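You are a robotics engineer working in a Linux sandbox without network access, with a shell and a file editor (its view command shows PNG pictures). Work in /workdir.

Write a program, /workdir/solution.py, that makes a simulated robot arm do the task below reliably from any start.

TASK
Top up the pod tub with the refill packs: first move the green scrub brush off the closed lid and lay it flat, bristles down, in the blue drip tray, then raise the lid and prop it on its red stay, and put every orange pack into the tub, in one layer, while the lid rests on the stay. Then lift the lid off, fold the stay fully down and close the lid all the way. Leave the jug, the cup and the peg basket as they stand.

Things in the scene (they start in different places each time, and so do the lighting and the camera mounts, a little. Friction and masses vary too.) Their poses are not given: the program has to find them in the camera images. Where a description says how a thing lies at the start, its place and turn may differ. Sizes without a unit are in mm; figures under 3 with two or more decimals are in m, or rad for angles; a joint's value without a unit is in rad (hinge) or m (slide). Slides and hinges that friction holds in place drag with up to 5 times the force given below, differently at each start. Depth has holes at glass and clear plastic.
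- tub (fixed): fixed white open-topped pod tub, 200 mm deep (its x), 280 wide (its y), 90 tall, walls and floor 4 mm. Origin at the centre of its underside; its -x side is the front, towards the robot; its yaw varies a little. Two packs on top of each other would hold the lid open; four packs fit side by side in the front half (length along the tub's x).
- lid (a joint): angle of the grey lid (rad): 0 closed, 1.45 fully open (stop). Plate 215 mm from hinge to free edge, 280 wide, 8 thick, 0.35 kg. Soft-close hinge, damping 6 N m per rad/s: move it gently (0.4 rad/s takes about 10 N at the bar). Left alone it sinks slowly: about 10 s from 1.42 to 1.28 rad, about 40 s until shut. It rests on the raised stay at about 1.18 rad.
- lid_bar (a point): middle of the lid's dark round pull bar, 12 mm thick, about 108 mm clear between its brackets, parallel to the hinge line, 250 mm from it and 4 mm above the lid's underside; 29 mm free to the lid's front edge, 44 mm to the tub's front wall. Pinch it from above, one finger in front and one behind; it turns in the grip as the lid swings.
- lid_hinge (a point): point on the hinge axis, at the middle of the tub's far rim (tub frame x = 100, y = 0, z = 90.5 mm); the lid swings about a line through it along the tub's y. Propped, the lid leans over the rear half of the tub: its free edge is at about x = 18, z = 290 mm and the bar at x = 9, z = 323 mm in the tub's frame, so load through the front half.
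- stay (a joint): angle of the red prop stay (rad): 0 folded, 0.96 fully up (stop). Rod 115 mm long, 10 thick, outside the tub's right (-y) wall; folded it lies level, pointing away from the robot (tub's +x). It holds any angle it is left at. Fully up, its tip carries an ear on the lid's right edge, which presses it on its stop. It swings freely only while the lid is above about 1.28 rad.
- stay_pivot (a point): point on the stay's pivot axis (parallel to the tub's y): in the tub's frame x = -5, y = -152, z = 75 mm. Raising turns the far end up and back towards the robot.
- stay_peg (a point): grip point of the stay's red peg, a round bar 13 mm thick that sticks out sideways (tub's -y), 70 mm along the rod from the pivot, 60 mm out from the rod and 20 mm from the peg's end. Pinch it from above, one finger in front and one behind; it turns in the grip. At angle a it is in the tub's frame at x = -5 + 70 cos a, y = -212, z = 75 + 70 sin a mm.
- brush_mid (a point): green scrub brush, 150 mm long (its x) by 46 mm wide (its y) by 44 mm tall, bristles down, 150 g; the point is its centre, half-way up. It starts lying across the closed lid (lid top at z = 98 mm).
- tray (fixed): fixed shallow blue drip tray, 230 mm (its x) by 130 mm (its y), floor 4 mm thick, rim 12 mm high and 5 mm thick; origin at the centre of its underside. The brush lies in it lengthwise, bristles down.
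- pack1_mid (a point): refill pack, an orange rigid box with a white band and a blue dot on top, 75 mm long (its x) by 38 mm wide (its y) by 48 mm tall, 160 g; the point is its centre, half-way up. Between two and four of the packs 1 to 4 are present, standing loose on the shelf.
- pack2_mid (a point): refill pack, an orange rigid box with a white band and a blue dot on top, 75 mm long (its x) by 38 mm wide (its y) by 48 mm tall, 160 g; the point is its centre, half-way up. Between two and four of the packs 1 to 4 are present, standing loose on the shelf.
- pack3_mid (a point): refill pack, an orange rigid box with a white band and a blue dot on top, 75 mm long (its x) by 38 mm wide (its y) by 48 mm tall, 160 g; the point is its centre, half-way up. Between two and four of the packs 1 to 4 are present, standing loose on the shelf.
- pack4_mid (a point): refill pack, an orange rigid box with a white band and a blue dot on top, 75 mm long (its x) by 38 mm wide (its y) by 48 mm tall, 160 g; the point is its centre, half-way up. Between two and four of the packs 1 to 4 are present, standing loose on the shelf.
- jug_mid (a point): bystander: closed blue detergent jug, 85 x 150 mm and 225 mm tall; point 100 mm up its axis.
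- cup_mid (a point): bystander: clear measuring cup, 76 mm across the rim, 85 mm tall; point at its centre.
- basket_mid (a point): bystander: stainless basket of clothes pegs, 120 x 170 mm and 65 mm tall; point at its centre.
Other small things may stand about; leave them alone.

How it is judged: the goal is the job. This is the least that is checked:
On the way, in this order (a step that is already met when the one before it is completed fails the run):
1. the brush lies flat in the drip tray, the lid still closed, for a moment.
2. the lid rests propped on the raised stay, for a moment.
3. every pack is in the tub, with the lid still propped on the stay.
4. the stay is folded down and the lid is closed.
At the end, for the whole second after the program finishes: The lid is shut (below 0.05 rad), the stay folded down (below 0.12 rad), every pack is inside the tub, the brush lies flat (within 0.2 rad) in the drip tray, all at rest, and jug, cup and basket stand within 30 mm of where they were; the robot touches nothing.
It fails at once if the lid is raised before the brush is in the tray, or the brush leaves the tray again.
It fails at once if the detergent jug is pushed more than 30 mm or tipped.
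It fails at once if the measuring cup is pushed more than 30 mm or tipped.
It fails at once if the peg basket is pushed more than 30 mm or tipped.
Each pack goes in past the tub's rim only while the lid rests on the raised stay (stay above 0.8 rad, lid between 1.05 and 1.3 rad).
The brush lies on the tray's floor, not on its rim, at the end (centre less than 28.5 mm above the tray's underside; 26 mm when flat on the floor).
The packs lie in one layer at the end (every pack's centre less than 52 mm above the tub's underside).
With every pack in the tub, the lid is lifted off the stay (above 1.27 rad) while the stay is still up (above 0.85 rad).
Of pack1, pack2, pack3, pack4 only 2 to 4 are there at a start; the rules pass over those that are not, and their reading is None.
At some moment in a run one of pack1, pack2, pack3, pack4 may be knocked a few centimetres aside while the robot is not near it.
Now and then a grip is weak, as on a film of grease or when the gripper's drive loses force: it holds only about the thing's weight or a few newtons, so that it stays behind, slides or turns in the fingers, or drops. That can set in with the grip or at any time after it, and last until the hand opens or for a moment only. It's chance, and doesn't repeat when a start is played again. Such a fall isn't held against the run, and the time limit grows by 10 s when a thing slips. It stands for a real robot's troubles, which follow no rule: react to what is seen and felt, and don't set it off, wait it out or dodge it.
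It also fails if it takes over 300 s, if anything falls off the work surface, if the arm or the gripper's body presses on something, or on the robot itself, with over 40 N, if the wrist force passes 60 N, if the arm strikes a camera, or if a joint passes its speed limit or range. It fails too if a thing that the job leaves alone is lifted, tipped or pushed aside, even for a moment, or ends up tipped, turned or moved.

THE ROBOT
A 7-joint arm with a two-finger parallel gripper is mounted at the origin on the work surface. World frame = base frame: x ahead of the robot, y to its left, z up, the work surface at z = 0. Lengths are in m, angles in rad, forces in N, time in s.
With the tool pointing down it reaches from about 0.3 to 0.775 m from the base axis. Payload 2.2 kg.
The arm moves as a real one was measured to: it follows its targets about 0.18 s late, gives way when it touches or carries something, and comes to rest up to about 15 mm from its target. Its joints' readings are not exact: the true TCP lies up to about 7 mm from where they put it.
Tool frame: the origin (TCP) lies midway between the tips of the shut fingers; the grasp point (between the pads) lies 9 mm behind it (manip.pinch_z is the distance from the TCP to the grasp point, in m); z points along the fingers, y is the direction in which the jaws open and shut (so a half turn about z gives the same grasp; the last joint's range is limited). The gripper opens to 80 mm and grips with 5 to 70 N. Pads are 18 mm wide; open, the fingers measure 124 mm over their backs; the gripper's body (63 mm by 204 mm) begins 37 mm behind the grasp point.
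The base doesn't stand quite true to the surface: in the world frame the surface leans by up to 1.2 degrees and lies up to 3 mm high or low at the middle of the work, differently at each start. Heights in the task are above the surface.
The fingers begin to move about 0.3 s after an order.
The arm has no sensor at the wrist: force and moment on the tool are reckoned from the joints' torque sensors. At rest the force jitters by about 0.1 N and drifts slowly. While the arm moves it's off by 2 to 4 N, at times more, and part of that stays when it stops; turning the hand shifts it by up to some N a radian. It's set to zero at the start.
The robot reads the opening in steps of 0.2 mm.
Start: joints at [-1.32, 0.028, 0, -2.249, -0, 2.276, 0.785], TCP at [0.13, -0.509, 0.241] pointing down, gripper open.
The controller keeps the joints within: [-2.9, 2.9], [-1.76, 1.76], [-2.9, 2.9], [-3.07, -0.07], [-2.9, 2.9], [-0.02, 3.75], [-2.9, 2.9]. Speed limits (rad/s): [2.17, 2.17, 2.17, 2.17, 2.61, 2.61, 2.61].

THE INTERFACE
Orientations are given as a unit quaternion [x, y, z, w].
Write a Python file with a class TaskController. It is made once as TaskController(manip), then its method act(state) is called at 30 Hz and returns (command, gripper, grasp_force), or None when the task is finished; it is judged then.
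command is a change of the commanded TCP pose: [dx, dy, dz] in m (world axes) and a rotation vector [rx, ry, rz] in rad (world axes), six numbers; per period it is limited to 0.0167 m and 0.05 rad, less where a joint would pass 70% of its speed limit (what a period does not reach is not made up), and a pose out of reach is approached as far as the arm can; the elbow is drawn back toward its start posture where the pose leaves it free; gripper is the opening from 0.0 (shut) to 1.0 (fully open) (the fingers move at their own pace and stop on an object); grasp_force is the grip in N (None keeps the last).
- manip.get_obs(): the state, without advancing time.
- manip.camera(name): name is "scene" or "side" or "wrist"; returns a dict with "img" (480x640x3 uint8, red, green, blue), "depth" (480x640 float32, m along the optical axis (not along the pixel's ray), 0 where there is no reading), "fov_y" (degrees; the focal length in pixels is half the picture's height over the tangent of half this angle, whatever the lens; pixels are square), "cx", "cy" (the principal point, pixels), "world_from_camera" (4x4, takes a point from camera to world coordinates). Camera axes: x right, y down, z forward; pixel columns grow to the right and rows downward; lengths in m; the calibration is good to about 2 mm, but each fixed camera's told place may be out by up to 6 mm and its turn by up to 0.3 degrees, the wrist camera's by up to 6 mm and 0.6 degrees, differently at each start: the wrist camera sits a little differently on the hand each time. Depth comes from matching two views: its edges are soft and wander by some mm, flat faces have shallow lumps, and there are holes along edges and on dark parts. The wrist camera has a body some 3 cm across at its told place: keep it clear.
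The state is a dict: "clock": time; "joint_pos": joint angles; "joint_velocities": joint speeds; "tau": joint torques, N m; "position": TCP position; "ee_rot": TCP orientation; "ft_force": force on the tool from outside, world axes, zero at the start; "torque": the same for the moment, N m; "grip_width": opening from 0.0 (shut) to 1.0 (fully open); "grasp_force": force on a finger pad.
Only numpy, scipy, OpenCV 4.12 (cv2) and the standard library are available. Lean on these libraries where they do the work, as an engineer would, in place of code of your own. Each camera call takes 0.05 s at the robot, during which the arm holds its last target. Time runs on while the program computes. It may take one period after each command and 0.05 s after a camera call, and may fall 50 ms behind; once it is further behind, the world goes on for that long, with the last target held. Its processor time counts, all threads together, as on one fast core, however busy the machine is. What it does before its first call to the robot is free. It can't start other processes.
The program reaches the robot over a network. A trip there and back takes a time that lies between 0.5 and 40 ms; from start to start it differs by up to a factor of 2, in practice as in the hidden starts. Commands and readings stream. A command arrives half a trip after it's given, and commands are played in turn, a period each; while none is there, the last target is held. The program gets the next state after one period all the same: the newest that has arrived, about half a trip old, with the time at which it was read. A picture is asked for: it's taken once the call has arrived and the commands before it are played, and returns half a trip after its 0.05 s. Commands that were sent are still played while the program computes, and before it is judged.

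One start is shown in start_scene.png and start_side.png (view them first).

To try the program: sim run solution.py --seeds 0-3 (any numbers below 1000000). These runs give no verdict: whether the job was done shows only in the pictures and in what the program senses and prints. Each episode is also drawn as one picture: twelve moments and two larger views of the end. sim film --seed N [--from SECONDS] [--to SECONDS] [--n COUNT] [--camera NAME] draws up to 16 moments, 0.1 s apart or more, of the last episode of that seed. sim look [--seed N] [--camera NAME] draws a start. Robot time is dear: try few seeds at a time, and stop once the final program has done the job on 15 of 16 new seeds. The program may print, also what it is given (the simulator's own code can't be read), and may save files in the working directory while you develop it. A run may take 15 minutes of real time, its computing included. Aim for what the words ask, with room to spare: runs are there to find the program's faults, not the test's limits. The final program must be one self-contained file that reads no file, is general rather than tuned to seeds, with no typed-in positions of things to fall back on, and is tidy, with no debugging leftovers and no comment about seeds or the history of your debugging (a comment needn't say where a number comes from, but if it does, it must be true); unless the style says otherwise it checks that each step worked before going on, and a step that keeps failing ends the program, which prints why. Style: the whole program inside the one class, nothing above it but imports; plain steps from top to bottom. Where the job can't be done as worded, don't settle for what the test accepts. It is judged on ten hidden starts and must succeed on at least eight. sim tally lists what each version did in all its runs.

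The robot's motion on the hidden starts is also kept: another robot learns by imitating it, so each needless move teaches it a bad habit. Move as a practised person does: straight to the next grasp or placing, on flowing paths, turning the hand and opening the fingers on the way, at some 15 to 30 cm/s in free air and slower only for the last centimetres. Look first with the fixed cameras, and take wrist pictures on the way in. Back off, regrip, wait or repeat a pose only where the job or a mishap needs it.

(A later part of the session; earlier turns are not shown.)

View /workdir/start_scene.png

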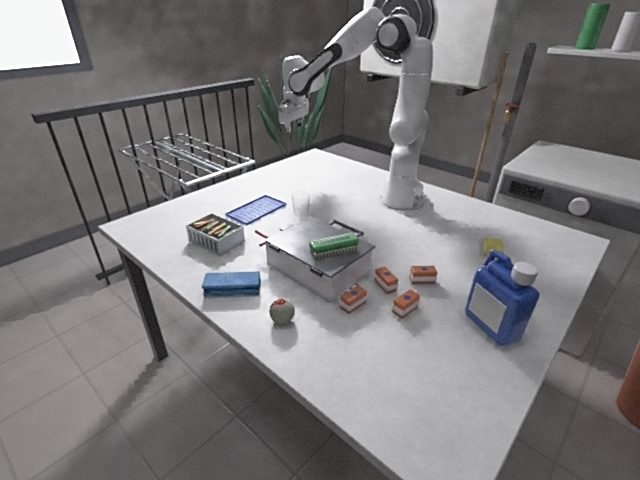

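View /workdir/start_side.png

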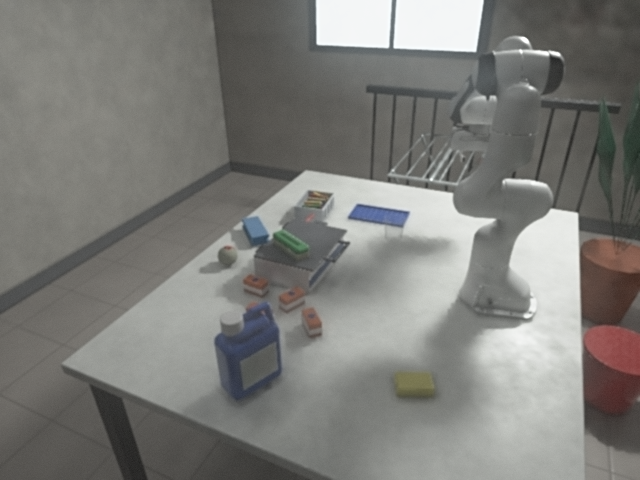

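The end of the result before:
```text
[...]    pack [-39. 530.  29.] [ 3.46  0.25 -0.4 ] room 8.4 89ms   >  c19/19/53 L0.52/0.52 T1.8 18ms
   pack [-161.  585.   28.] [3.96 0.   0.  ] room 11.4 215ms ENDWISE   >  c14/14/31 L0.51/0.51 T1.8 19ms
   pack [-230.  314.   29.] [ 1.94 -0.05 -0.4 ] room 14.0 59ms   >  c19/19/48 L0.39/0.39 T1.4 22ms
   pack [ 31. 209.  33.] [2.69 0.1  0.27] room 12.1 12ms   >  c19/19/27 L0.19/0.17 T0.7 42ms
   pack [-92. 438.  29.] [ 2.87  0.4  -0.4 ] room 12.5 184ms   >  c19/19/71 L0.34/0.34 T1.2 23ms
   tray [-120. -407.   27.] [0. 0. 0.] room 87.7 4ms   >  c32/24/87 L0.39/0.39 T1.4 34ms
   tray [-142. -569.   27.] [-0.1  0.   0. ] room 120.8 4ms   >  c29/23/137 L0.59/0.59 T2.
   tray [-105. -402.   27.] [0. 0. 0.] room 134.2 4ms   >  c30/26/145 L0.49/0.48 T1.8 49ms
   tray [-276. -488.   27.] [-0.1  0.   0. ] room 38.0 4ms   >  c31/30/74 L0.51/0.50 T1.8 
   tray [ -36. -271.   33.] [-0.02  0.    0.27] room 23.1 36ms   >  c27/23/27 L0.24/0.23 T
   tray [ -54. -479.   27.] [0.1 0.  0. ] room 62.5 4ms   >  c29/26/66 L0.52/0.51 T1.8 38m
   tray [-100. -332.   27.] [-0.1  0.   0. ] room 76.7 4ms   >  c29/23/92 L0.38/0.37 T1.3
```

```bash
cd /workdir; cat > dev/wrap.py <<'E'

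import pickle, inspect, time as _t
Base=TaskController
class TaskController(Base):
    def __init__(s,m):
        super().__init__(m); s.log=[]; s.pics=[]; s.peak=0
        np.set_printoptions(precision=3,suppress=True,linewidth=200)
    def act(s,st):
        try: r=super().act(st)
        except Exception:
            import traceback; print(traceback.format_exc()); r=None
        if hasattr(s,'pose'):
            s.log.append((st['clock'],s.pose,s.goal.copy(),s.trim.copy(),s.force,s.width,s.pad_force,st['joint_pos'],s.opening))
        if r is None:
            n='%d_%d'%(s.tub_seen['scene'][0]*1e4,s.tub_seen['scene'][1]*1e4); print('file',n)
            pickle.dump((s.log,s.pics,s.tub,s.level,s.mount_error),open('/workdir/data/run_%s.pkl'%n,'wb'))
        return r
    def T(s,p): return np.round(1000*s.within(s.tub,p[:3]),1)
    def say(s,*a): print('%.1f'%s.clock,*a)
    def wrist_view(s):
        v=super().wrist_view(); s.pics.append((s.clock,inspect.stack(0)[1].function,v,s.tub.copy())); return v
    def refine_tub(s,v):
        a=s.tub.copy(); super().refine_tub(v); s.say('tub moved',np.round(1000*s.within(a,s.tub[:3,3]),1),'%.3f'%(s.heading(s.tub)-s.heading(a)))
    def take(s,g,*a):
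        s.g=g; r=yield from super().take(g,*a)
        s.say('take',r,s.T(g),g[3:].round(2),'err',np.round(1000*(s.pose-g)[:3],1),(s.pose-g)[3:],'w %.1f'%(s.width*1e3)); return r
    def set_down(s,p,*a):
        f=s.force; r=yield from super().set_down(p,*a)
        s.say('set',r,s.T(p),p[3:].round(2),'err',np.round(1000*(s.pose-p)[:3],1),'dF',(s.force-f).round(1)); return r
    def swing(s,pa,a,b,v):
        i=len(s.log); f=s.force; r=yield from super().swing(pa,a,b,v)
        F=np.array([l[4] for l in s.log[i:]])-f
        s.say('swing',r,'%.3f>%.2f'%(a,b),s.T(s.pose),'Fmax %.1f'%np.linalg.norm(F,axis=1).max(),'end',F[-1].round(1)); return r
    def lid_angle(s,*a):
        r=super().lid_angle(*a); s.say('  lid %.3f'%r); return r
    def find_peg(s,v):
        r=super().find_peg(v); s.say('  peg',s.T(r[0]),'%.3f'%r[1]); return r
    def find_packs(s,v,near=None):
        r=super().find_packs(v,near)
        if near is not None: s.say('  packs',[(s.T(t[:3,3]).tolist(),round(float(s.heading(t)-s.heading(s.tub)),2),float(z[2])) for t,z in r],'near',s.T(near))
        return r
E
cat > dev/go.sh <<'E'
cd /workdir; cat solution.py dev/wrap.py > dev/run.py; sim run dev/run.py --seeds $1
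E
time sh dev/go.sh 1
```

```text
seed 1: ran (78.74 s, 0.23 s of it while the program computed)
  peaks (forces smoothed over 0.04 s; joint_speed as a share of its limit): {'wrist_N': 27.06, 'joint_speed': 0.65}
  printed:
    3.2 tub moved [ 9.  -3.8  5. ] 0.031
    5.8 take True [-26.3 -76.  122.5] [-0.95  0.    0.  ] err [ 0.6 -0.5 -0.3] [ 0.002 -0.002 -0.002] w 45.6
    10.0 set True [-205.5 -489.5   27.4] [0.04 0.   0.  ] err [ 1.8 -1.2  1.4] dF [-1.6 -0.3  1.4]
    12.9 tub moved [-2.1  0.9  1.2] -0.021
    14.8 take True [-150.     0.    85.7] [-1.48  0.    0.  ] err [-0.2 -0.2  1. ] [ 0.002 -0.005  0.001] w 11.2
    18.4 swing True 0.000>1.41 [ 62.5  -4.5 339. ] Fmax 21.9 end [-7.2 -2.4 -0.6]
    18.8   lid 1.432
    20.7   peg [  64.  -212.    78.6] 0.052
    22.5 take True [  65.7 -212.    70. ] [-1.48  0.    0.2 ] err [-0.4 -0.1 -1. ] [-0.004  0.013 -0.004] w 12.4
    24.0 swing True 0.052>1.00 [  37.5 -212.4  127. ] Fmax 14.8 end [  8.4   2.1 -10.1]
    24.9   peg [  35.1 -212.   130.8] 0.948
    24.9   lid 1.424
    28.2   packs [([-173.4, 216.7, 46.6], -0.93, 0.048)] near [-171.7  213.6   45.6]
    30.0 take True [-173.4  216.7   32.6] [2.3 0.1 0. ] err [ 2.5 -0.2 -0.4] [ 0.009  0.013 -0.   ] w 37.6
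    30.0   lid 1.381
    30.8   lid 1.371
    31.5   lid 1.364
    32.3   lid 1.356
    33.1   lid 1.344
    33.9   lid 1.334
    34.7   lid 1.328
    35.5   lid 1.316
    36.2   lid 1.310
    37.0   lid 1.297
    37.8   lid 1.283
    38.6   lid 1.271
    39.4   lid 1.254
    40.2   lid 1.243
    41.0   lid 1.226
    41.7   lid 1.214
    45.5 set True [-43.7 -30.7  39.3] [3.23 0.1  0.1 ] err [ 1.  -0.1  0.8] dF [ 2.8 -1.4  0.5]
    46.1   packs [([-46.0, -31.6, 50.7], -0.02, 0.048)] near [-43.7 -30.7  39.3]
    48.6   packs [([-142.6, 464.1, 48.5], 1.29, 0.048)] near [-145.8  461.6   49.6]
    50.4 take True [-142.6  464.1   32.8] [ 1.38  0.1  -0.14] err [ 1.3  0.7 -0.4] [ 0.002  0.002 -0.005] w 38.6
    50.4   lid 1.199
    54.6 set True [-46.9  30.   35.5] [3.23 0.1  0.  ] err [0.8 0.  2.2] dF [-0.1 -2.1  2.3]
    55.2   packs [([-45.0, 27.2, 50.9], -0.02, 0.048)] near [-46.9  30.   35.5]
    61.2 take True [ 11.8   0.  315.7] [-1.48  0.    0.  ] err [-0.4 -0.   0.7] [-0.002 -0.001  0.   ] w 11.2
    62.4 swing True 1.194>1.41 [ 61.7  -0.5 330.5] Fmax 11.5 end [-7.  -0.2 -1.4]
    62.8   lid 1.419
    64.5   peg [  35.4 -212.   131. ] 0.945
    66.3 take True [  37.2 -212.   122.4] [-1.48  0.    0.2 ] err [ 1.5  0.2 -0.5] [-0.001  0.011  0.002] w 12.4
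    67.8 swing True 0.945>-0.04 [  66.2 -211.7   64.9] Fmax 8.1 end [1.4 1.6 6. ]
    68.7   peg [  63.  -212.    77.1] 0.031
    68.7   lid 1.423
    72.3 take True [ 60.8   0.  328.6] [-1.48  0.    0.  ] err [-2.6 -1.8  2.8] [ 0.001 -0.01   0.001] w 11.2
    75.9 swing True 1.397>-0.01 [-150.3    2.8   86.2] Fmax 17.7 end [-0.2  2.9  9.3]
    76.3   lid -0.005
    77.3   lid 0.366
    Stopped at 77.3 s: the lid isn't shut.
    file 5728_628
seed 1 drawn, picture: /workdir/pics/film_38_1.png
1 run

real	2m55.864s
user	0m0.071s
sys	0m0.033s
```

View /workdir/pics/film_38_1.png

```bash
cd /workdir/dev; cat > pl.py <<'E'
import sys,pickle,numpy as np,cv2
log,pics,tub,L,me=pickle.load(open('../data/run_%s.pkl'%sys.argv[1],'rb'))
print(me)
t=np.array([l[0] for l in log]);P=np.array([l[1] for l in log]);G=np.array([l[2] for l in log]);Tr=np.array([l[3] for l in log]);F=np.array([l[4] for l in log]);W=np.array([l[5] for l in log]);Q=np.array([l[7] for l in log])
t0,t1=(float(sys.argv[2]),float(sys.argv[3])) if len(sys.argv)>2 else (0,t[-1])
print('q range',Q.min(0).round(2),Q.max(0).round(2))
V=np.r_[0,np.linalg.norm(np.diff(P[:,:3],axis=0),axis=1)/np.diff(t)]
loc=lambda X:(X[:,:3]-tub[:3,3])@tub[:3,:3]
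rows=[('pos',loc(P),-.3,.5),('speed/yaw*.1',np.c_[V,W,P[:,3]*.1],-.2,.45),('trim',Tr[:,:3],-.02,.02),('force',F,-25,25)]
im=np.full((1200,1900,3),255,np.uint8)
X=lambda t:((t-t0)/(t1-t0)*1900)
for i,(n,D,a,b) in enumerate(rows):
    Y=lambda v:i*300+300-(v-a)/(b-a)*300
    cv2.line(im,(0,int(Y(0))),(1900,int(Y(0))),(180,180,180));cv2.line(im,(0,i*300),(1900,i*300),(0,0,0));cv2.putText(im,'%s %g..%g'%(n,a,b),(5,i*300+15),0,.5,(0,0,0))
    for j,c in enumerate([(0,0,255),(0,160,0),(255,0,0)]): cv2.polylines(im,[np.c_[X(t),Y(D[:,j])].astype(np.int32)],False,c)
for s in range(int(t0),int(t1)+1,2): cv2.line(im,(int(X(s)),0),(int(X(s)),1200),(225,225,225)); cv2.putText(im,str(s),(int(X(s)),1195),0,.4,(0,0,0))
cv2.imwrite('p.png',im)
o=[]
for c,n,v,_ in pics:
    a=cv2.cvtColor(np.ascontiguousarray(v['hsv']),cv2.COLOR_HSV2BGR); cv2.putText(a,'%.1f %s'%(c,n),(3,14),0,.5,(0,255,255)); o.append(a)
while len(o)%5: o.append(o[0]*0)
cv2.imwrite('w.png',np.vstack([np.hstack(o[i:i+5]) for i in range(0,len(o),5)]))
E
python3 pl.py 5728_628
```

View /workdir/dev/p.png

View /workdir/dev/w.png

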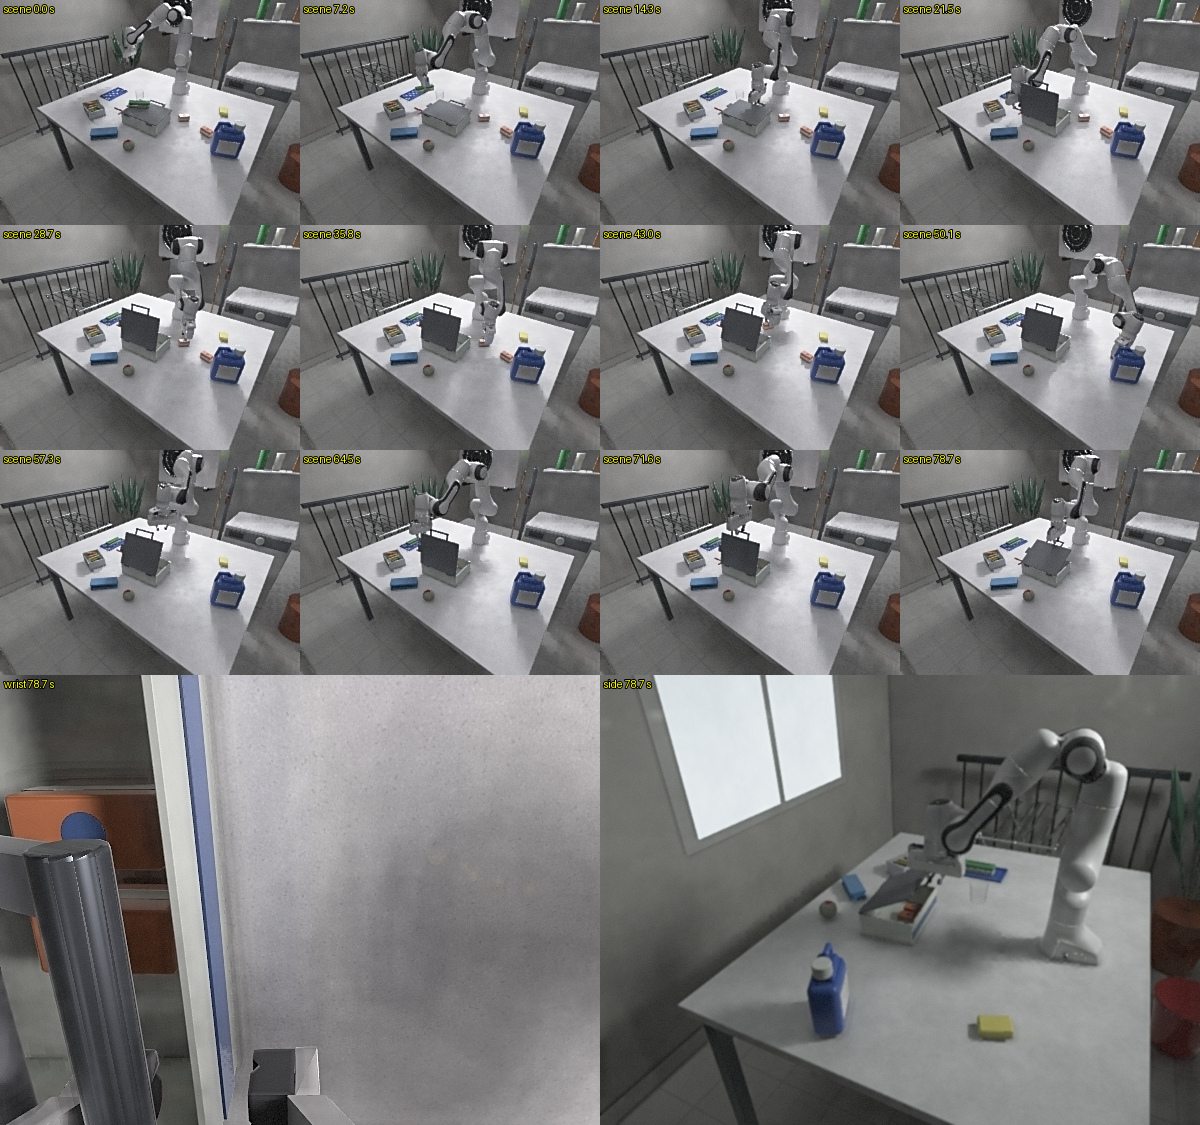

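```text
[ 0.00324533 -0.00167017 -0.00025323]
q range [-1.32 -0.3  -0.27 -2.64 -0.38  1.76 -2.33] [ 1.04  0.73  0.45 -1.45  0.15  2.85  2.43]
```

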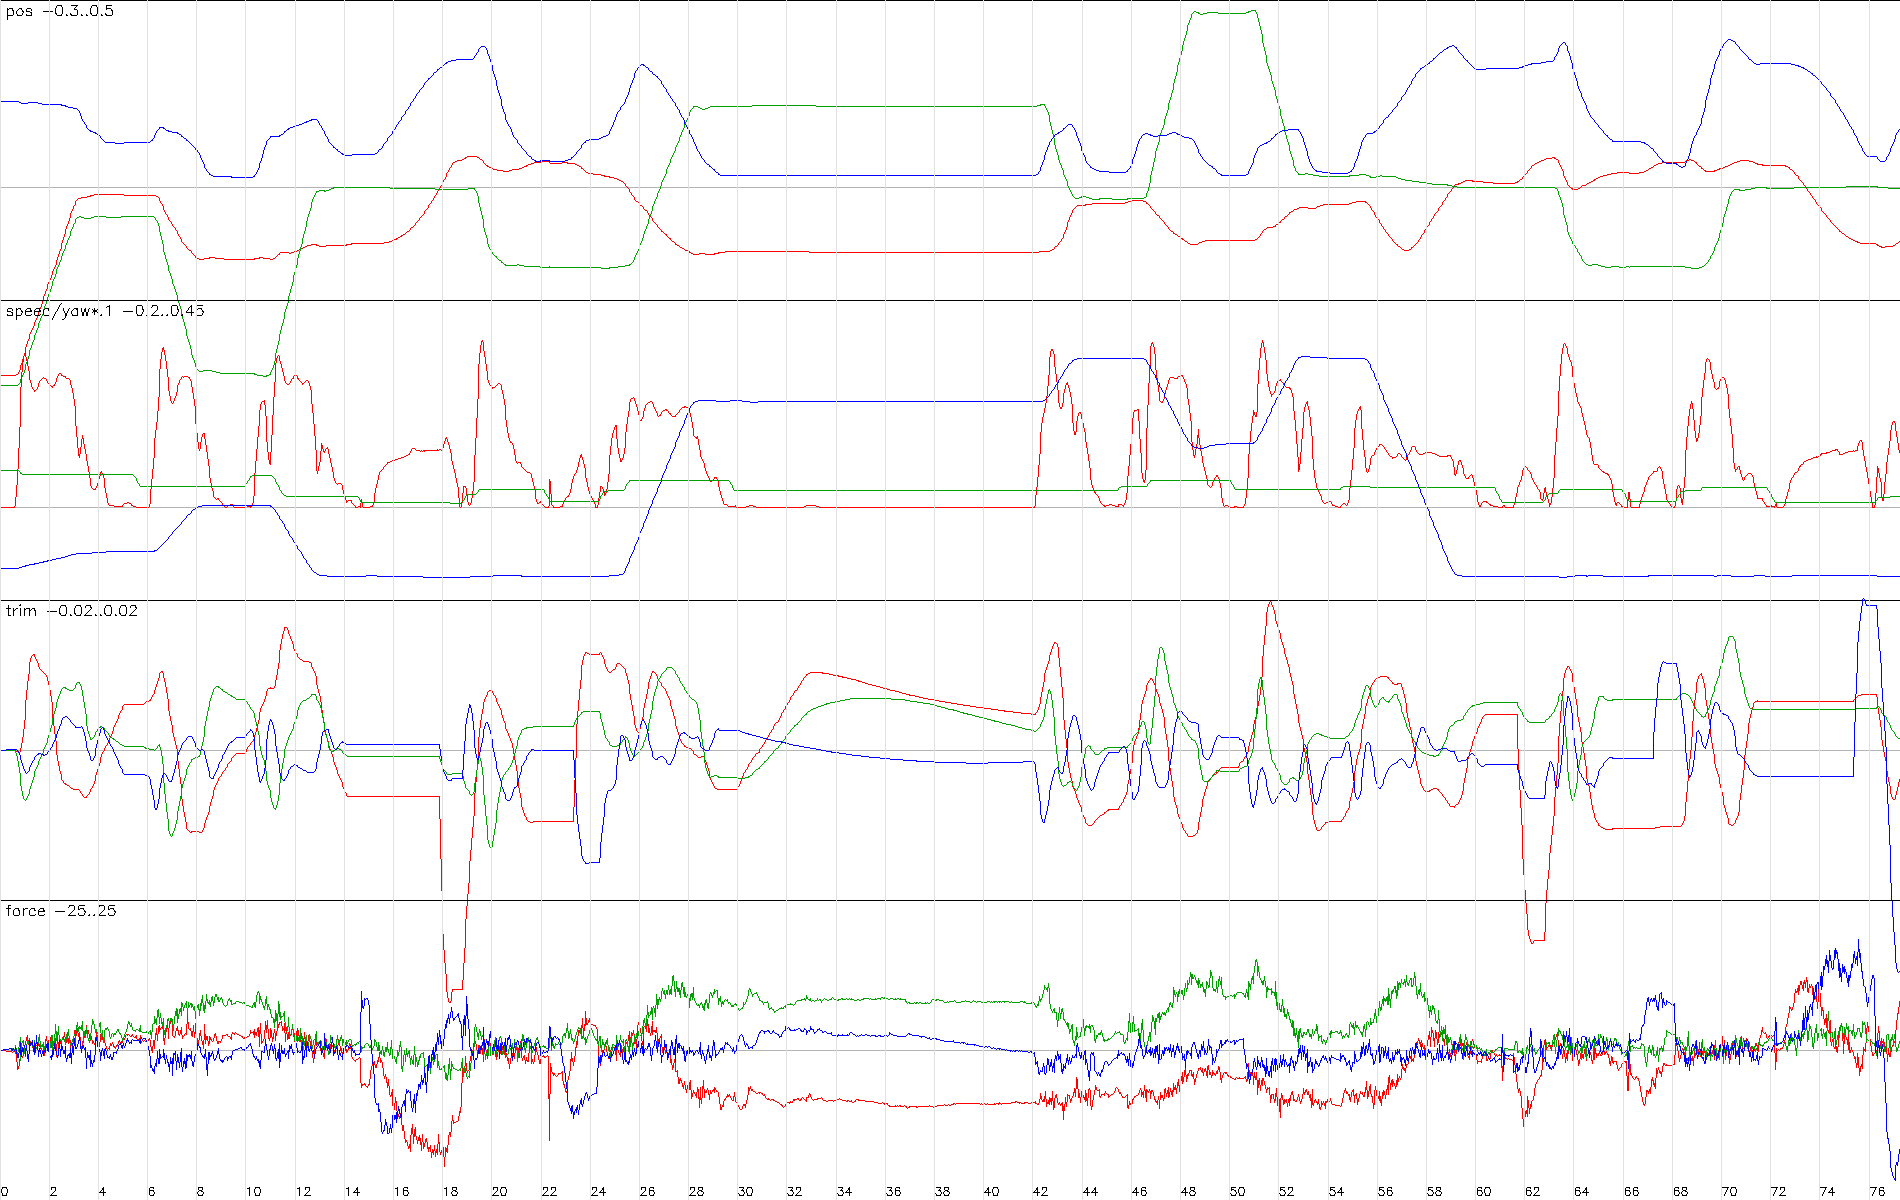

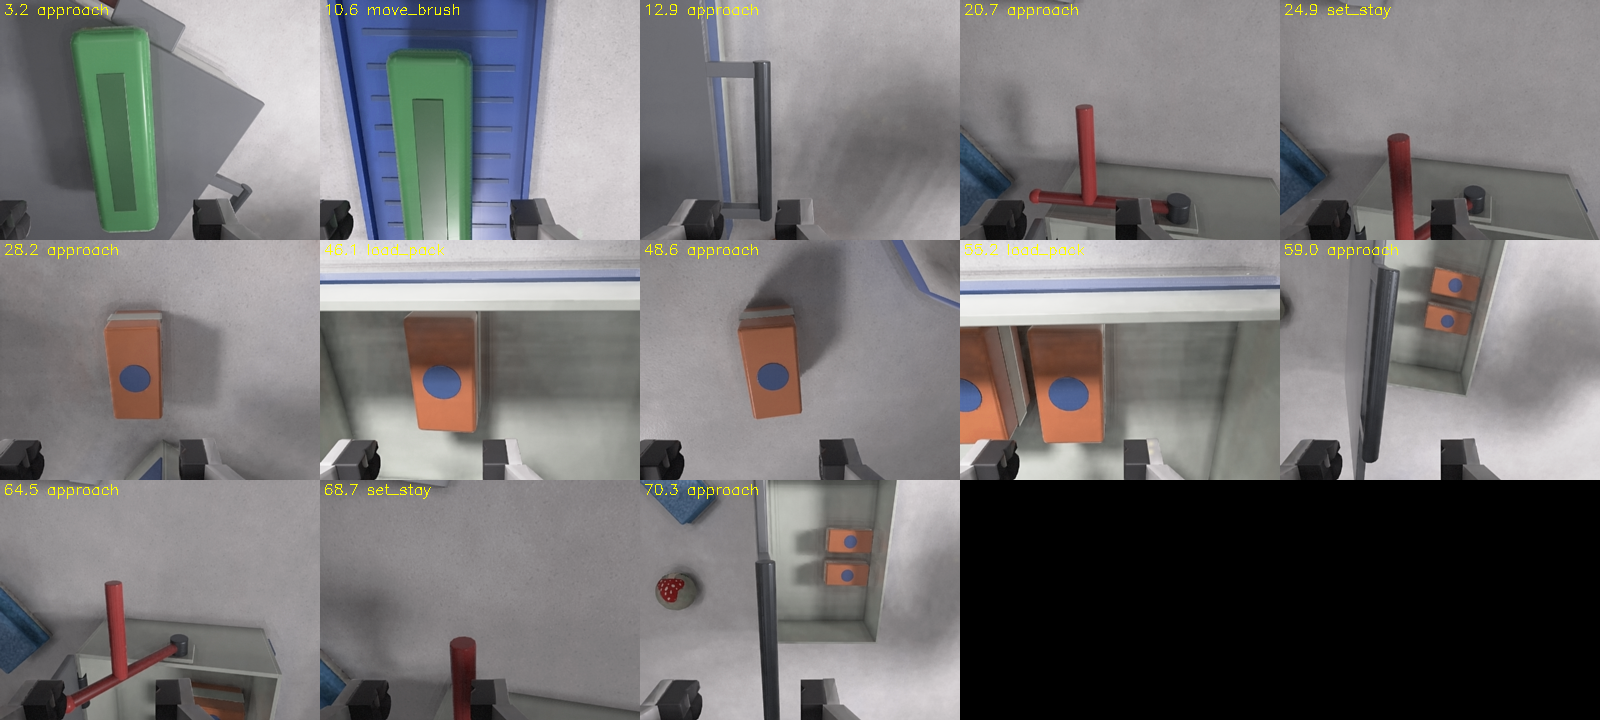

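```bash
cd /workdir/dev; cat > dump.py <<'E'
import sys,pickle,numpy as np
np.set_printoptions(precision=1,suppress=True,linewidth=200)
log,pics,tub,L,me=pickle.load(open('../data/run_%s.pkl'%sys.argv[1],'rb'))
loc=lambda X:1000*(X[:3]-tub[:3,3])@tub[:3,:3]
for l in log[::int(sys.argv[4])]:
    if float(sys.argv[2])<l[0]<float(sys.argv[3]):
        p=loc(l[1]); b=p+[-100,0,8.8-90.5]
        print('%.2f'%l[0],p,loc(l[2]),'r %.1f a %.3f'%(np.hypot(b[0],b[2]),np.arctan2(b[2],-b[0])-.016),'trim',l[3][:3]*1e3,'F',l[4],'w %.1f/%.0f pf %.0f'%(l[5]*1e3,l[8]*1e3,l[6]),np.degrees(l[1][3:]-l[2][3:]))
E
python3 dump.py 5728_628 12.8 19.8 4; echo;  python3 dump.py 5728_628 71.5 78 3; python3 - <<'E'
import pickle,numpy as np
log,pics,tub,L,me=pickle.load(open('../data/run_5728_628.pkl','rb'))
for c,n,v,_ in pics:
    q=((v['points'].reshape(-1,3)-tub[:3,3])@tub[:3,:3])*1e3
    if round(c) in(13,59,70):
        m=(abs(q[:,1])<40)&(abs(np.hypot(q[:,0]-100,q[:,2]-90.5)-250)<15)&(q[:,2]>85)&(q[:,2]<360)
        print(c,np.percentile(q[m],[2,50,90,98],axis=0).T.round(1))
E
cd ..; sim film --seed 1 --from 75.5 --to 77.2 --n 8 --camera wrist
```

```text
12.88 [-153.5  -11.7  180.5] [-147.9   -4.1  124.5] r 272.1 a 0.356 trim [ 9.   6.9 -2. ] F [0.8 2.  0.4] w 25.0/25 pf 0 [ 1.6 -0.7  0.1]
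13.11 [-157.3   -8.8  157.2] [-150.     0.   117.6] r 268.2 a 0.269 trim [4.8 4.6 2.2] F [-0.2  0.  -0.5] w 25.0/25 pf 0 [ 0.8  0.1 -0. ]
13.24 [-156.3   -9.4  141. ] [-150.     0.   108.5] r 263.1 a 0.211 trim [2.1 2.4 2.6] F [1.8 1.4 0.1] w 25.0/25 pf 0 [ 0.3  0.5 -0.1]
13.38 [-154.9   -7.2  124.4] [-150.     0.    99.4] r 258.5 a 0.150 trim [0.7 0.5 2.5] F [ 0.9 -0.6  0.3] w 25.0/25 pf 0 [-0.2  0.5 -0.2]
13.51 [-154.7   -2.8  112.1] [-150.     0.    90.3] r 256.5 a 0.103 trim [-0.7 -0.2  0.9] F [0.6 1.4 2.1] w 25.0/25 pf 0 [-0.3  0.3 -0.3]
13.64 [-154.2   -0.1  104. ] [-150.     0.    85.7] r 255.2 a 0.071 trim [-2.1  0.1  0.1] F [ 0.1  0.2 -0.4] w 25.0/25 pf 0 [-0.1  0.2 -0.2]
13.78 [-153.7    0.2   97.1] [-150.     0.    85.7] r 254.1 a 0.045 trim [-3.3  0.1  0.5] F [ 1.8  1.3 -1.6] w 25.0/25 pf 0 [-0.1  0.  -0. ]
13.91 [-153.7   -0.5   90.4] [-150.     0.    85.7] r 253.8 a 0.018 trim [-4.4 -0.2  1. ] F [-1.1  1.2 -1.3] w 25.0/25 pf 0 [-0.1 -0.   0. ]
14.04 [-153.6   -0.7   86.2] [-150.     0.    85.7] r 253.6 a 0.002 trim [-5.6 -0.6  0.9] F [0.1 0.9 0.5] w 25.0/25 pf 0 [-0.2  0.1 -0.1]
14.18 [-152.1   -0.5   85.8] [-150.     0.    85.7] r 252.2 a 0.000 trim [-6.2 -0.8  0.7] F [0.1 1.4 0.6] w 25.0/0 pf 0 [-0.1  0.  -0. ]
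14.31 [-150.5   -0.1   86.7] [-150.     0.    85.7] r 250.5 a 0.004 trim [-6.2 -0.8  0.7] F [-0.9  1.   0.1] w 25.0/0 pf 0 [-0.  -0.   0.1]
14.44 [-149.7    0.1   87. ] [-150.     0.    85.7] r 249.8 a 0.005 trim [-6.2 -0.8  0.7] F [-1.9  0.9 -0.9] w 25.0/0 pf 0 [ 0.  -0.1  0.2]
14.57 [-149.7   -0.    87. ] [-150.     0.    85.7] r 249.7 a 0.005 trim [-6.2 -0.8  0.7] F [-1.5  1.1 -0.8] w 21.6/0 pf 0 [ 0.  -0.2  0.2]
14.71 [-150.2   -0.1   86.7] [-150.     0.    85.7] r 250.3 a 0.004 trim [-6.2 -0.8  0.7] F [-6.2 -0.2  9.7] w 11.2/0 pf 45 [ 0.1 -0.2  0.1]
14.84 [-150.3   -0.2   86.7] [-149.7    0.    93.4] r 250.3 a 0.004 trim [-6.2 -0.8  0.7] F [-5.7  0.8  8.6] w 11.2/0 pf 45 [ 0.1 -0.3  0.1]
14.97 [-150.2   -0.2   86.7] [-148.5    0.   108.6] r 250.3 a 0.004 trim [-6.2 -0.8  0.7] F [-5.8  0.9  8. ] w 11.2/0 pf 45 [ 0.1 -0.4  0.1]
15.11 [-150.2   -0.2   86.9] [-146.4    0.   123.8] r 250.3 a 0.005 trim [-6.2 -0.8  0.7] F [-2.9 -0.1  0.2] w 11.2/0 pf 45 [ 0.2 -0.4  0.1]
15.24 [-150.1   -0.3   88.6] [-143.3    0.   138.8] r 250.2 a 0.012 trim [-6.2 -0.8  0.7] F [-1.9  1.7 -7.3] w 11.2/0 pf 45 [ 0.2 -0.5 -0.3]
15.38 [-149.9   -0.4   95.3] [-139.4    0.   153.6] r 250.2 a 0.038 trim [-6.2 -0.8  0.7] F [-1.6 -0.1 -8.9] w 11.2/0 pf 45 [-0.  -0.7 -0.9]
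15.51 [-149.2   -0.6  105.2] [-134.5    0.   168.2] r 250.3 a 0.078 trim [-6.2 -0.8  0.7] F [ -1.7  -0.7 -13.3] w 11.2/0 pf 45 [-0.3 -0.9 -1.5]
15.64 [-148.    -0.9  116.6] [-128.8    0.   182.4] r 250.4 a 0.124 trim [-6.2 -0.8  0.7] F [ -4.7  -1.  -13.4] w 11.2/0 pf 45 [-0.6 -1.1 -2.1]
15.78 [-146.    -1.2  129. ] [-122.2    0.   196.2] r 250.5 a 0.174 trim [-6.2 -0.8  0.7] F [ -5.8   0.1 -13.9] w 11.2/0 pf 45 [-0.7 -1.2 -2.5]
15.91 [-143.4   -1.4  142. ] [-114.8    0.   209.6] r 250.7 a 0.227 trim [-6.2 -0.8  0.7] F [ -7.5   1.6 -13.7] w 11.2/0 pf 45 [-0.8 -1.4 -2.9]
16.04 [-139.9   -1.7  155.3] [-106.6    0.   222.5] r 250.9 a 0.281 trim [-6.2 -0.8  0.7] F [-10.   -1.1 -11.5] w 11.2/0 pf 45 [-0.9 -1.5 -3.2]
16.18 [-135.7   -1.9  168.6] [-97.6   0.  234.9] r 251.2 a 0.337 trim [-6.2 -0.8  0.7] F [-10.8  -0.1 -11.1] w 11.2/0 pf 45 [-0.9 -1.6 -3.4]
16.31 [-130.6   -2.1  181.9] [-87.8   0.  246.8] r 251.5 a 0.394 trim [-6.2 -0.8  0.7] F [-11.6  -0.3 -11.1] w 11.2/0 pf 45 [-0.9 -1.8 -3.7]
16.44 [-124.8   -2.4  195.2] [-77.3   0.  257.9] r 251.8 a 0.452 trim [-6.2 -0.8  0.7] F [-14.5  -0.   -8.4] w 11.2/0 pf 45 [-0.9 -1.8 -3.9]
16.57 [-118.    -2.6  208.5] [-66.2   0.  268.5] r 252.2 a 0.511 trim [-6.2 -0.8  0.7] F [-15.5  -1.1  -7.1] w 11.2/0 pf 45 [-0.9 -1.9 -4.1]
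16.71 [-110.1   -2.8  222.1] [-54.4   0.  278.3] r 252.7 a 0.573 trim [-6.2 -0.8  0.7] F [-14.7  -1.6  -8. ] w 11.2/0 pf 45 [-1.  -2.  -4.2]
16.84 [-100.7   -3.   236.2] [-42.1   0.  287.4] r 253.2 a 0.640 trim [-6.2 -0.8  0.7] F [-13.5   0.6  -7.4] w 11.2/0 pf 45 [-1.  -2.  -3.7]
16.98 [-90.5  -3.1 249.4] [-29.2   0.  295.7] r 253.8 a 0.706 trim [-6.2 -0.8  0.7] F [-15.6  -2.8  -7.6] w 11.2/0 pf 45 [-1.1 -1.9 -3.4]
17.11 [-79.7  -3.3 261.8] [-15.9   0.  303.2] r 254.4 a 0.771 trim [-6.2 -0.8  0.7] F [-14.7  -0.9  -6.5] w 11.2/0 pf 45 [-1.1 -1.9 -3.4]
17.24 [-68.1  -3.5 273.3] [ -2.1   0.  309.8] r 254.9 a 0.835 trim [-6.2 -0.8  0.7] F [-15.8  -2.1  -4.1] w 11.2/0 pf 45 [-1.2 -1.8 -3.3]
17.38 [-55.8  -3.7 284.2] [ 12.1   0.  315.7] r 255.5 a 0.899 trim [-6.2 -0.8  0.7] F [-15.9  -2.7  -3.7] w 11.2/0 pf 45 [-1.2 -1.7 -3.3]
17.51 [-42.7  -3.8 294.3] [ 26.6   0.  320.6] r 256.1 a 0.964 trim [-6.2 -0.8  0.7] F [-15.9  -3.9  -3. ] w 11.2/0 pf 45 [-1.3 -1.7 -3.2]
17.64 [-29.   -3.9 303.6] [ 41.4   0.  324.7] r 256.7 a 1.028 trim [-6.2 -0.8  0.7] F [-17.4  -2.3   0.5] w 10.9/0 pf 45 [-1.3 -1.6 -3.1]
17.77 [-14.6  -4.1 312. ] [ 56.4   0.  327.8] r 257.3 a 1.093 trim [-6.2 -0.8  0.7] F [-16.7  -0.8   2.8] w 10.9/0 pf 45 [-1.4 -1.4 -2.9]
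17.91 [  0.2  -4.2 319.5] [ 63.9  -0.  329.1] r 257.9 a 1.158 trim [-12.1  -1.4  -0.3] F [-17.5  -3.3   1.7] w 10.7/0 pf 45 [-1.5 -1.3 -2.8]
18.04 [ 15.8  -4.3 326.2] [ 63.9  -0.  329.1] r 258.5 a 1.223 trim [-25.7  -2.6  -2.7] F [-16.3  -2.9   0.7] w 10.7/0 pf 45 [-1.5 -1.2 -2.6]
18.18 [ 34.5  -4.4 332.5] [ 63.9  -0.  329.1] r 259.2 a 1.299 trim [-31.8  -3.1  -3.8] F [-16.9  -3.8   4.9] w 10.2/0 pf 45 [-1.6 -1.1 -2.8]
18.31 [ 52.   -4.5 336.9] [ 63.9  -0.  329.1] r 259.7 a 1.369 trim [-33.7  -3.3  -4.1] F [-14.5  -4.8   6.1] w 9.9/0 pf 45 [-1.6 -1.  -2.5]
18.44 [ 65.4  -4.5 339.6] [ 63.9  -0.  329.1] r 260.2 a 1.421 trim [-31.9  -3.1  -3.8] F [-12.3  -3.    5. ] w 9.7/30 pf 44 [-1.7 -0.9 -1.8]
18.74 [ 73.1  -4.6 340.8] [ 63.9  -0.  329.1] r 260.5 a 1.451 trim [-31.9  -3.1  -3.8] F [-10.3  -3.3   4.7] w 9.5/30 pf 43 [-1.7 -0.9 -1.4]
18.88 [ 76.8  -4.6 340.7] [ 63.9  -0.  346.6] r 260.1 a 1.465 trim [-27.4  -4.4   0.4] F [-3.7 -2.9  5.8] w 18.7/30 pf 3 [-1.7 -0.9 -0.9]
19.01 [ 81.5  -4.  340.1] [ 63.2  -9.  366.3] r 259.1 a 1.483 trim [-20.1  -5.3   4.6] F [-3.8 -4.7  6.5] w 28.6/40 pf 3 [-1.6 -0.9 -0.6]
19.14 [ 81.9  -3.8 340.6] [ 60.3 -45.4 373.6] r 259.6 a 1.485 trim [-14.   -5.9   6. ] F [-1.6 -2.8 -0.1] w 29.6/40 pf 1 [-1.  -0.8 -1.6]
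19.27 [ 81.8  -3.3 345.5] [ 57.3 -82.4 375. ] r 264.4 a 1.486 trim [-8.1 -5.4  2. ] F [ 2.3  0.9 -3.1] w 29.6/40 pf 0 [-0.5 -0.8 -2.4]
19.41 [ 81.1 -17.5 359.6] [  54.4 -118.8  368.2] r 278.6 a 1.487 trim [-1.9 -2.3 -1.3] F [-0.6  2.6 -1.2] w 33.0/40 pf 0 [-0.1 -1.  -2.4]
19.54 [ 75.7 -55.2 373.5] [  51.8 -151.2  350.5] r 292.8 a 1.472 trim [ 3.5 -1.2  0. ] F [-0.6  3.1  0.6] w 39.5/40 pf 0 [-0.2 -0.8 -2.6]
19.68 [  66.  -101.3  376.8] [  49.8 -176.2  323.3] r 297.1 a 1.440 trim [ 6.3 -5.3  2.6] F [-2.  -1.1  3.8] w 40.0/40 pf 0 [-0.5 -0.3 -3.1]

71.52 [ 61.9  -0.3 328.9] [ 60.8   0.  328.6] r 250.1 a 1.402 trim [ 6.5  5.4 -3.5] F [-0.2  1.1 -2.4] w 43.9/0 pf 0 [ 0.2 -0.3 -0.2]
71.62 [ 60.4  -0.5 330.3] [ 60.8   0.  328.6] r 251.7 a 1.397 trim [ 6.5  5.4 -3.5] F [ 2.8  0.7 -1.3] w 43.9/0 pf 0 [ 0.2 -0.3 -0.1]
71.72 [ 59.5  -1.  331.5] [ 60.8   0.  328.6] r 253.1 a 1.394 trim [ 6.5  5.4 -3.5] F [2.8 0.8 0.2] w 43.9/0 pf 0 [ 0.1 -0.4  0. ]
71.82 [ 58.9  -1.3 332. ] [ 60.8   0.  328.6] r 253.6 a 1.392 trim [ 6.5  5.4 -3.5] F [ 2.6  1.4 -0.1] w 43.9/0 pf 0 [ 0.1 -0.4  0.1]
71.92 [ 58.7  -1.4 331.8] [ 60.8   0.  328.6] r 253.5 a 1.391 trim [ 6.5  5.4 -3.5] F [2.1 1.6 0.6] w 37.8/0 pf 0 [ 0.1 -0.4  0.1]
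72.02 [ 58.7  -1.5 331.5] [ 60.8   0.  328.6] r 253.2 a 1.391 trim [ 6.5  5.4 -3.5] F [2.3 2.  0. ] w 28.4/0 pf 0 [ 0.1 -0.5  0.1]
72.12 [ 58.6  -1.5 331.3] [ 60.8   0.  328.6] r 253.0 a 1.390 trim [ 6.5  5.4 -3.5] F [2.5 1.5 0.5] w 18.4/0 pf 0 [ 0.1 -0.5  0. ]
72.22 [ 58.2  -1.5 331.4] [ 60.8   0.  328.6] r 253.2 a 1.389 trim [ 6.5  5.4 -3.5] F [-0.7  1.2  4.1] w 11.2/0 pf 45 [ 0.1 -0.5  0. ]
72.32 [ 58.   -1.5 331.4] [ 57.   -0.  327.9] r 253.2 a 1.388 trim [ 6.5  5.4 -3.5] F [0.  0.9 1. ] w 11.2/0 pf 45 [ 0.1 -0.6  0. ]
72.42 [ 58.   -1.5 331.4] [ 45.8   0.  325.8] r 253.2 a 1.388 trim [ 6.5  5.4 -3.5] F [0.3 1.1 1.2] w 11.2/0 pf 45 [ 0.1 -0.6  0. ]
72.52 [ 57.9  -1.5 331.4] [ 34.7   0.  323. ] r 253.2 a 1.388 trim [ 6.5  5.4 -3.5] F [0.7 1.3 1.5] w 11.2/0 pf 45 [ 0.1 -0.6  0. ]
72.62 [ 57.   -1.5 331.2] [ 23.7   0.  319.7] r 253.2 a 1.384 trim [ 6.5  5.4 -3.5] F [3.4 1.1 2.1] w 11.2/0 pf 45 [ 0.1 -0.7  0.1]
72.72 [ 54.1  -1.5 330.7] [ 12.9   0.  316. ] r 253.2 a 1.373 trim [ 6.5  5.4 -3.5] F [5.9 1.6 2.2] w 11.2/0 pf 45 [ 0.1 -0.7  0.5]
72.82 [ 49.2  -1.4 329.7] [  2.2   0.  311.8] r 253.1 a 1.353 trim [ 6.5  5.4 -3.5] F [7.1 1.3 2.6] w 11.2/0 pf 45 [ 0.1 -0.8  1. ]
72.92 [ 42.8  -1.4 328.3] [ -8.2   0.  307.1] r 253.1 a 1.327 trim [ 6.5  5.4 -3.5] F [7.6 1.7 1.7] w 11.2/0 pf 45 [ 0.1 -0.8  1.5]
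73.02 [ 35.7  -1.3 326.5] [-18.4   0.  301.8] r 253.1 a 1.298 trim [ 6.5  5.4 -3.5] F [10.1  0.6  2.3] w 11.2/0 pf 45 [ 0.1 -0.9  2.1]
73.12 [ 28.1  -1.2 324.4] [-28.4   0.  296.1] r 253.1 a 1.267 trim [ 6.5  5.4 -3.5] F [10.7  3.2  2.8] w 11.2/0 pf 45 [ 0.2 -0.9  2.6]
73.22 [ 19.8  -1.1 321.8] [-38.1   0.  290.1] r 253.2 a 1.232 trim [ 6.5  5.4 -3.5] F [11.5  1.2  0.7] w 11.2/0 pf 45 [ 0.2 -1.   2.9]
73.32 [ 10.8  -1.  318.8] [-47.5   0.  283.6] r 253.3 a 1.195 trim [ 6.5  5.4 -3.5] F [9.9 1.8 6.1] w 11.2/0 pf 45 [ 0.2 -1.1  3.2]
73.42 [  1.6  -0.9 315.2] [-56.6   0.  276.6] r 253.4 a 1.156 trim [ 6.5  5.4 -3.5] F [10.4  3.6  7.2] w 11.2/0 pf 45 [ 0.2 -1.1  3.4]
73.52 [ -7.8  -0.8 311.2] [-65.3   0.  269.2] r 253.5 a 1.116 trim [ 6.5  5.4 -3.5] F [9.7 1.4 6.6] w 11.2/0 pf 45 [ 0.2 -1.2  3.5]
73.62 [-17.2  -0.8 306.6] [-73.7   0.  261.4] r 253.7 a 1.074 trim [ 6.5  5.4 -3.5] F [10.4  3.9  7.6] w 11.2/0 pf 45 [ 0.2 -1.2  3.6]
73.72 [-26.7  -0.6 301.6] [-81.8   0.  253.3] r 253.8 a 1.032 trim [ 6.5  5.4 -3.5] F [10.5  0.9  5.7] w 11.2/0 pf 45 [ 0.2 -1.2  3.6]
73.82 [-36.   -0.5 296.1] [-89.5   0.  244.8] r 253.9 a 0.990 trim [ 6.5  5.4 -3.5] F [ 8.6  3.6 10.7] w 11.2/0 pf 45 [ 0.2 -1.2  3.7]
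73.92 [-45.1  -0.4 290.1] [-96.7   0.  235.9] r 253.9 a 0.947 trim [ 6.5  5.4 -3.5] F [ 6.9  1.6 11.2] w 11.2/0 pf 45 [ 0.3 -1.2  3.7]
74.02 [-54.   -0.3 283.4] [-103.6    0.   226.7] r 253.8 a 0.903 trim [ 6.5  5.4 -3.5] F [ 8.   3.3 12.2] w 11.2/0 pf 45 [ 0.3 -1.2  3.7]
74.12 [-62.9  -0.2 275.9] [-110.     0.   217.2] r 253.4 a 0.857 trim [ 6.5  5.4 -3.5] F [ 7.1  2.  10.6] w 11.2/0 pf 45 [ 0.3 -1.2  3.6]
74.22 [-71.5  -0.1 267.8] [-116.     0.   207.5] r 253.1 a 0.810 trim [ 6.5  5.4 -3.5] F [ 5.2  2.8 14.6] w 11.2/0 pf 45 [ 0.3 -1.2  3.6]
74.32 [-79.8   0.1 259.3] [-121.6   -0.   197.5] r 252.7 a 0.763 trim [ 6.5  5.4 -3.5] F [ 3.8  4.3 15. ] w 11.2/0 pf 45 [ 0.3 -1.2  3.5]
74.42 [-87.9   0.2 250.3] [-126.6    0.   187.2] r 252.4 a 0.715 trim [ 6.5  5.4 -3.5] F [ 4.9  2.2 15.2] w 11.2/0 pf 45 [ 0.3 -1.2  3.3]
74.52 [-95.6   0.4 240.8] [-131.2    0.   176.7] r 252.1 a 0.667 trim [ 6.5  5.4 -3.5] F [ 1.7  3.  13.5] w 11.2/0 pf 45 [ 0.3 -1.2  3.2]
74.62 [-102.9    0.5  230.7] [-135.3    0.   166. ] r 251.8 a 0.617 trim [ 6.5  5.4 -3.5] F [ 0.2  3.6 17. ] w 11.2/0 pf 45 [ 0.3 -1.2  3. ]
74.72 [-109.9    0.7  220.3] [-139.     0.   155.2] r 251.5 a 0.567 trim [ 6.5  5.4 -3.5] F [-0.5  2.3 16. ] w 11.2/0 pf 45 [ 0.3 -1.1  2.9]
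74.82 [-116.1    0.9  210.1] [-142.1    0.   144.1] r 251.4 a 0.520 trim [ 6.5  5.4 -3.5] F [ 3.2  2.  14.4] w 11.2/0 pf 45 [ 0.3 -1.1  3. ]
74.92 [-121.6    1.   199.9] [-144.6    0.   133. ] r 251.1 a 0.474 trim [ 6.5  5.4 -3.5] F [ 3.8  3.9 14.2] w 11.2/0 pf 45 [ 0.3 -1.   3.3]
75.02 [-126.7    1.2  189.4] [-146.7    0.   121.7] r 250.9 a 0.427 trim [ 6.5  5.4 -3.5] F [ 1.6  2.6 13.9] w 11.2/0 pf 45 [ 0.3 -1.   3.3]
75.12 [-131.4    1.4  178.3] [-148.3    0.   110.4] r 250.7 a 0.380 trim [ 6.5  5.4 -3.5] F [ 1.8  3.4 11.3] w 11.2/0 pf 45 [ 0.3 -0.9  3.2]
75.22 [-135.6    1.6  167. ] [-149.4    0.    99. ] r 250.6 a 0.331 trim [ 6.5  5.4 -3.5] F [-0.5  3.3 12.5] w 11.2/0 pf 45 [ 0.3 -0.8  3.1]
75.32 [-139.3    1.8  155.4] [-149.9    0.    87.5] r 250.4 a 0.283 trim [ 6.5  5.4 -3.5] F [-0.2  2.4 13.7] w 11.2/0 pf 45 [ 0.3 -0.8  3. ]
75.42 [-142.6    1.9  143.5] [-150.     0.    83.7] r 250.3 a 0.233 trim [6.7 5.5 1.7] F [-1.5  2.  16.4] w 11.2/0 pf 45 [ 0.3 -0.7  2.9]
75.52 [-145.2    2.1  131.5] [-150.     0.    83.7] r 250.2 a 0.184 trim [ 7.1  5.5 11.6] F [-2.1  3.2 14.8] w 11.2/0 pf 45 [ 0.3 -0.6  2.7]
75.62 [-147.5    2.3  118.1] [-150.     0.    83.7] r 250.2 a 0.130 trim [ 7.3  5.5 16.6] F [-4.2  3.5 15.4] w 11.2/0 pf 45 [ 0.2 -0.5  2.6]
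75.72 [-149.2    2.5  103.9] [-150.     0.    83.7] r 250.2 a 0.073 trim [ 7.4  5.5 19.6] F [-3.   3.6 13.1] w 11.2/0 pf 45 [ 0.2 -0.4  2.6]
75.82 [-150.     2.7   92.1] [-150.     0.    83.7] r 250.3 a 0.025 trim [ 7.4  5.5 20.1] F [-0.   4.5 10.6] w 11.2/0 pf 45 [ 0.2 -0.3  2.4]
75.92 [-150.3    2.8   83.8] [-150.     0.    83.7] r 250.3 a -0.008 trim [ 7.4  5.5 19.3] F [4.6 1.8 7.2] w 11.2/23 pf 45 [ 0.2 -0.2  2.5]
76.19 [-150.3    2.8   83.2] [-150.     0.    83.7] r 250.3 a -0.010 trim [ 7.4  5.5 19.3] F [-0.8  1.1 12.4] w 11.2/23 pf 45 [ 0.2 -0.2  2.6]
76.29 [-151.5    2.3   81.5] [-150.     0.    89.4] r 251.5 a -0.017 trim [ 7.4  5.5 19.3] F [-0.6 -0.4  1.4] w 15.3/23 pf 0 [ 0.1 -0.2  2.3]
76.39 [-155.4    0.6   74.3] [-150.     0.   106.6] r 255.5 a -0.045 trim [ 5.3  5.9 15.7] F [4.  1.3 1.6] w 21.8/23 pf 1 [-0.1 -0.2  1.4]
76.49 [-158.1   -0.4   69.1] [-150.     0.   123.7] r 258.4 a -0.065 trim [ 2.7  5.3 10.8] F [0.4 1.1 0.3] w 23.0/23 pf 0 [-0.2 -0.2  0.8]
76.59 [-159.4   -0.8   68.7] [-150.     0.   140.8] r 259.7 a -0.066 trim [0.1 4.7 5.6] F [ 1.7  1.5 -0.4] w 23.0/23 pf 0 [-0.3 -0.3  0.3]
76.69 [-158.6   -1.1   74.8] [-150.    0.  158.] r 258.7 a -0.043 trim [-1.8  4.3 -0.7] F [ 1.6  0.7 -9.5] w 23.0/23 pf 4 [-0.3 -0.4 -0.5]
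76.79 [-158.5   -1.4   85.4] [-150.     0.   163.7] r 258.6 a -0.002 trim [-3.9  3.7 -8.5] F [  0.3   2.6 -14.8] w 23.0/23 pf 6 [-0.3 -0.5 -1.5]
76.89 [-157.6   -1.7  100.4] [-150.     0.   163.7] r 258.2 a 0.056 trim [ -5.6   3.1 -16.4] F [ -1.1   1.7 -19.3] w 23.3/23 pf 8 [-0.2 -0.7 -2.2]
76.99 [-155.1   -2.   118.3] [-150.     0.   163.7] r 257.7 a 0.127 trim [ -6.6   2.5 -23.3] F [  0.7   1.  -21.2] w 23.3/23 pf 10 [-0.3 -0.8 -2.3]
77.09 [-151.1   -2.1  135.8] [-150.     0.   163.7] r 256.9 a 0.196 trim [ -6.2   1.9 -28. ] F [  2.6   1.3 -19.6] w 23.3/23 pf 10 [-0.5 -0.7 -1.6]
77.19 [-146.7   -2.   149.8] [-150.     0.   163.7] r 255.9 a 0.253 trim [ -4.7   1.6 -29.7] F [  6.1   0.7 -18.1] w 23.3/23 pf 9 [-0.7 -0.6 -0.4]
12.9167 [[-153.8 -141.9 -130.4 -125.7]
 [ -36.8  -15.3   15.    34.3]
 [  90.6  182.5  195.2  199.5]]
58.975 [[  7.3  11.7  16.4  19.2]
 [-38.8  -6.8  29.8  38.1]
 [316.  329.2 330.4 331. ]]
70.3333 [[ 56.4  60.8  65.2  67.6]
 [-38.7  -6.2  29.3  37.8]
 [329.8 341.7 342.9 343.5]]
picture: /workdir/pics/part_0_1.png
```

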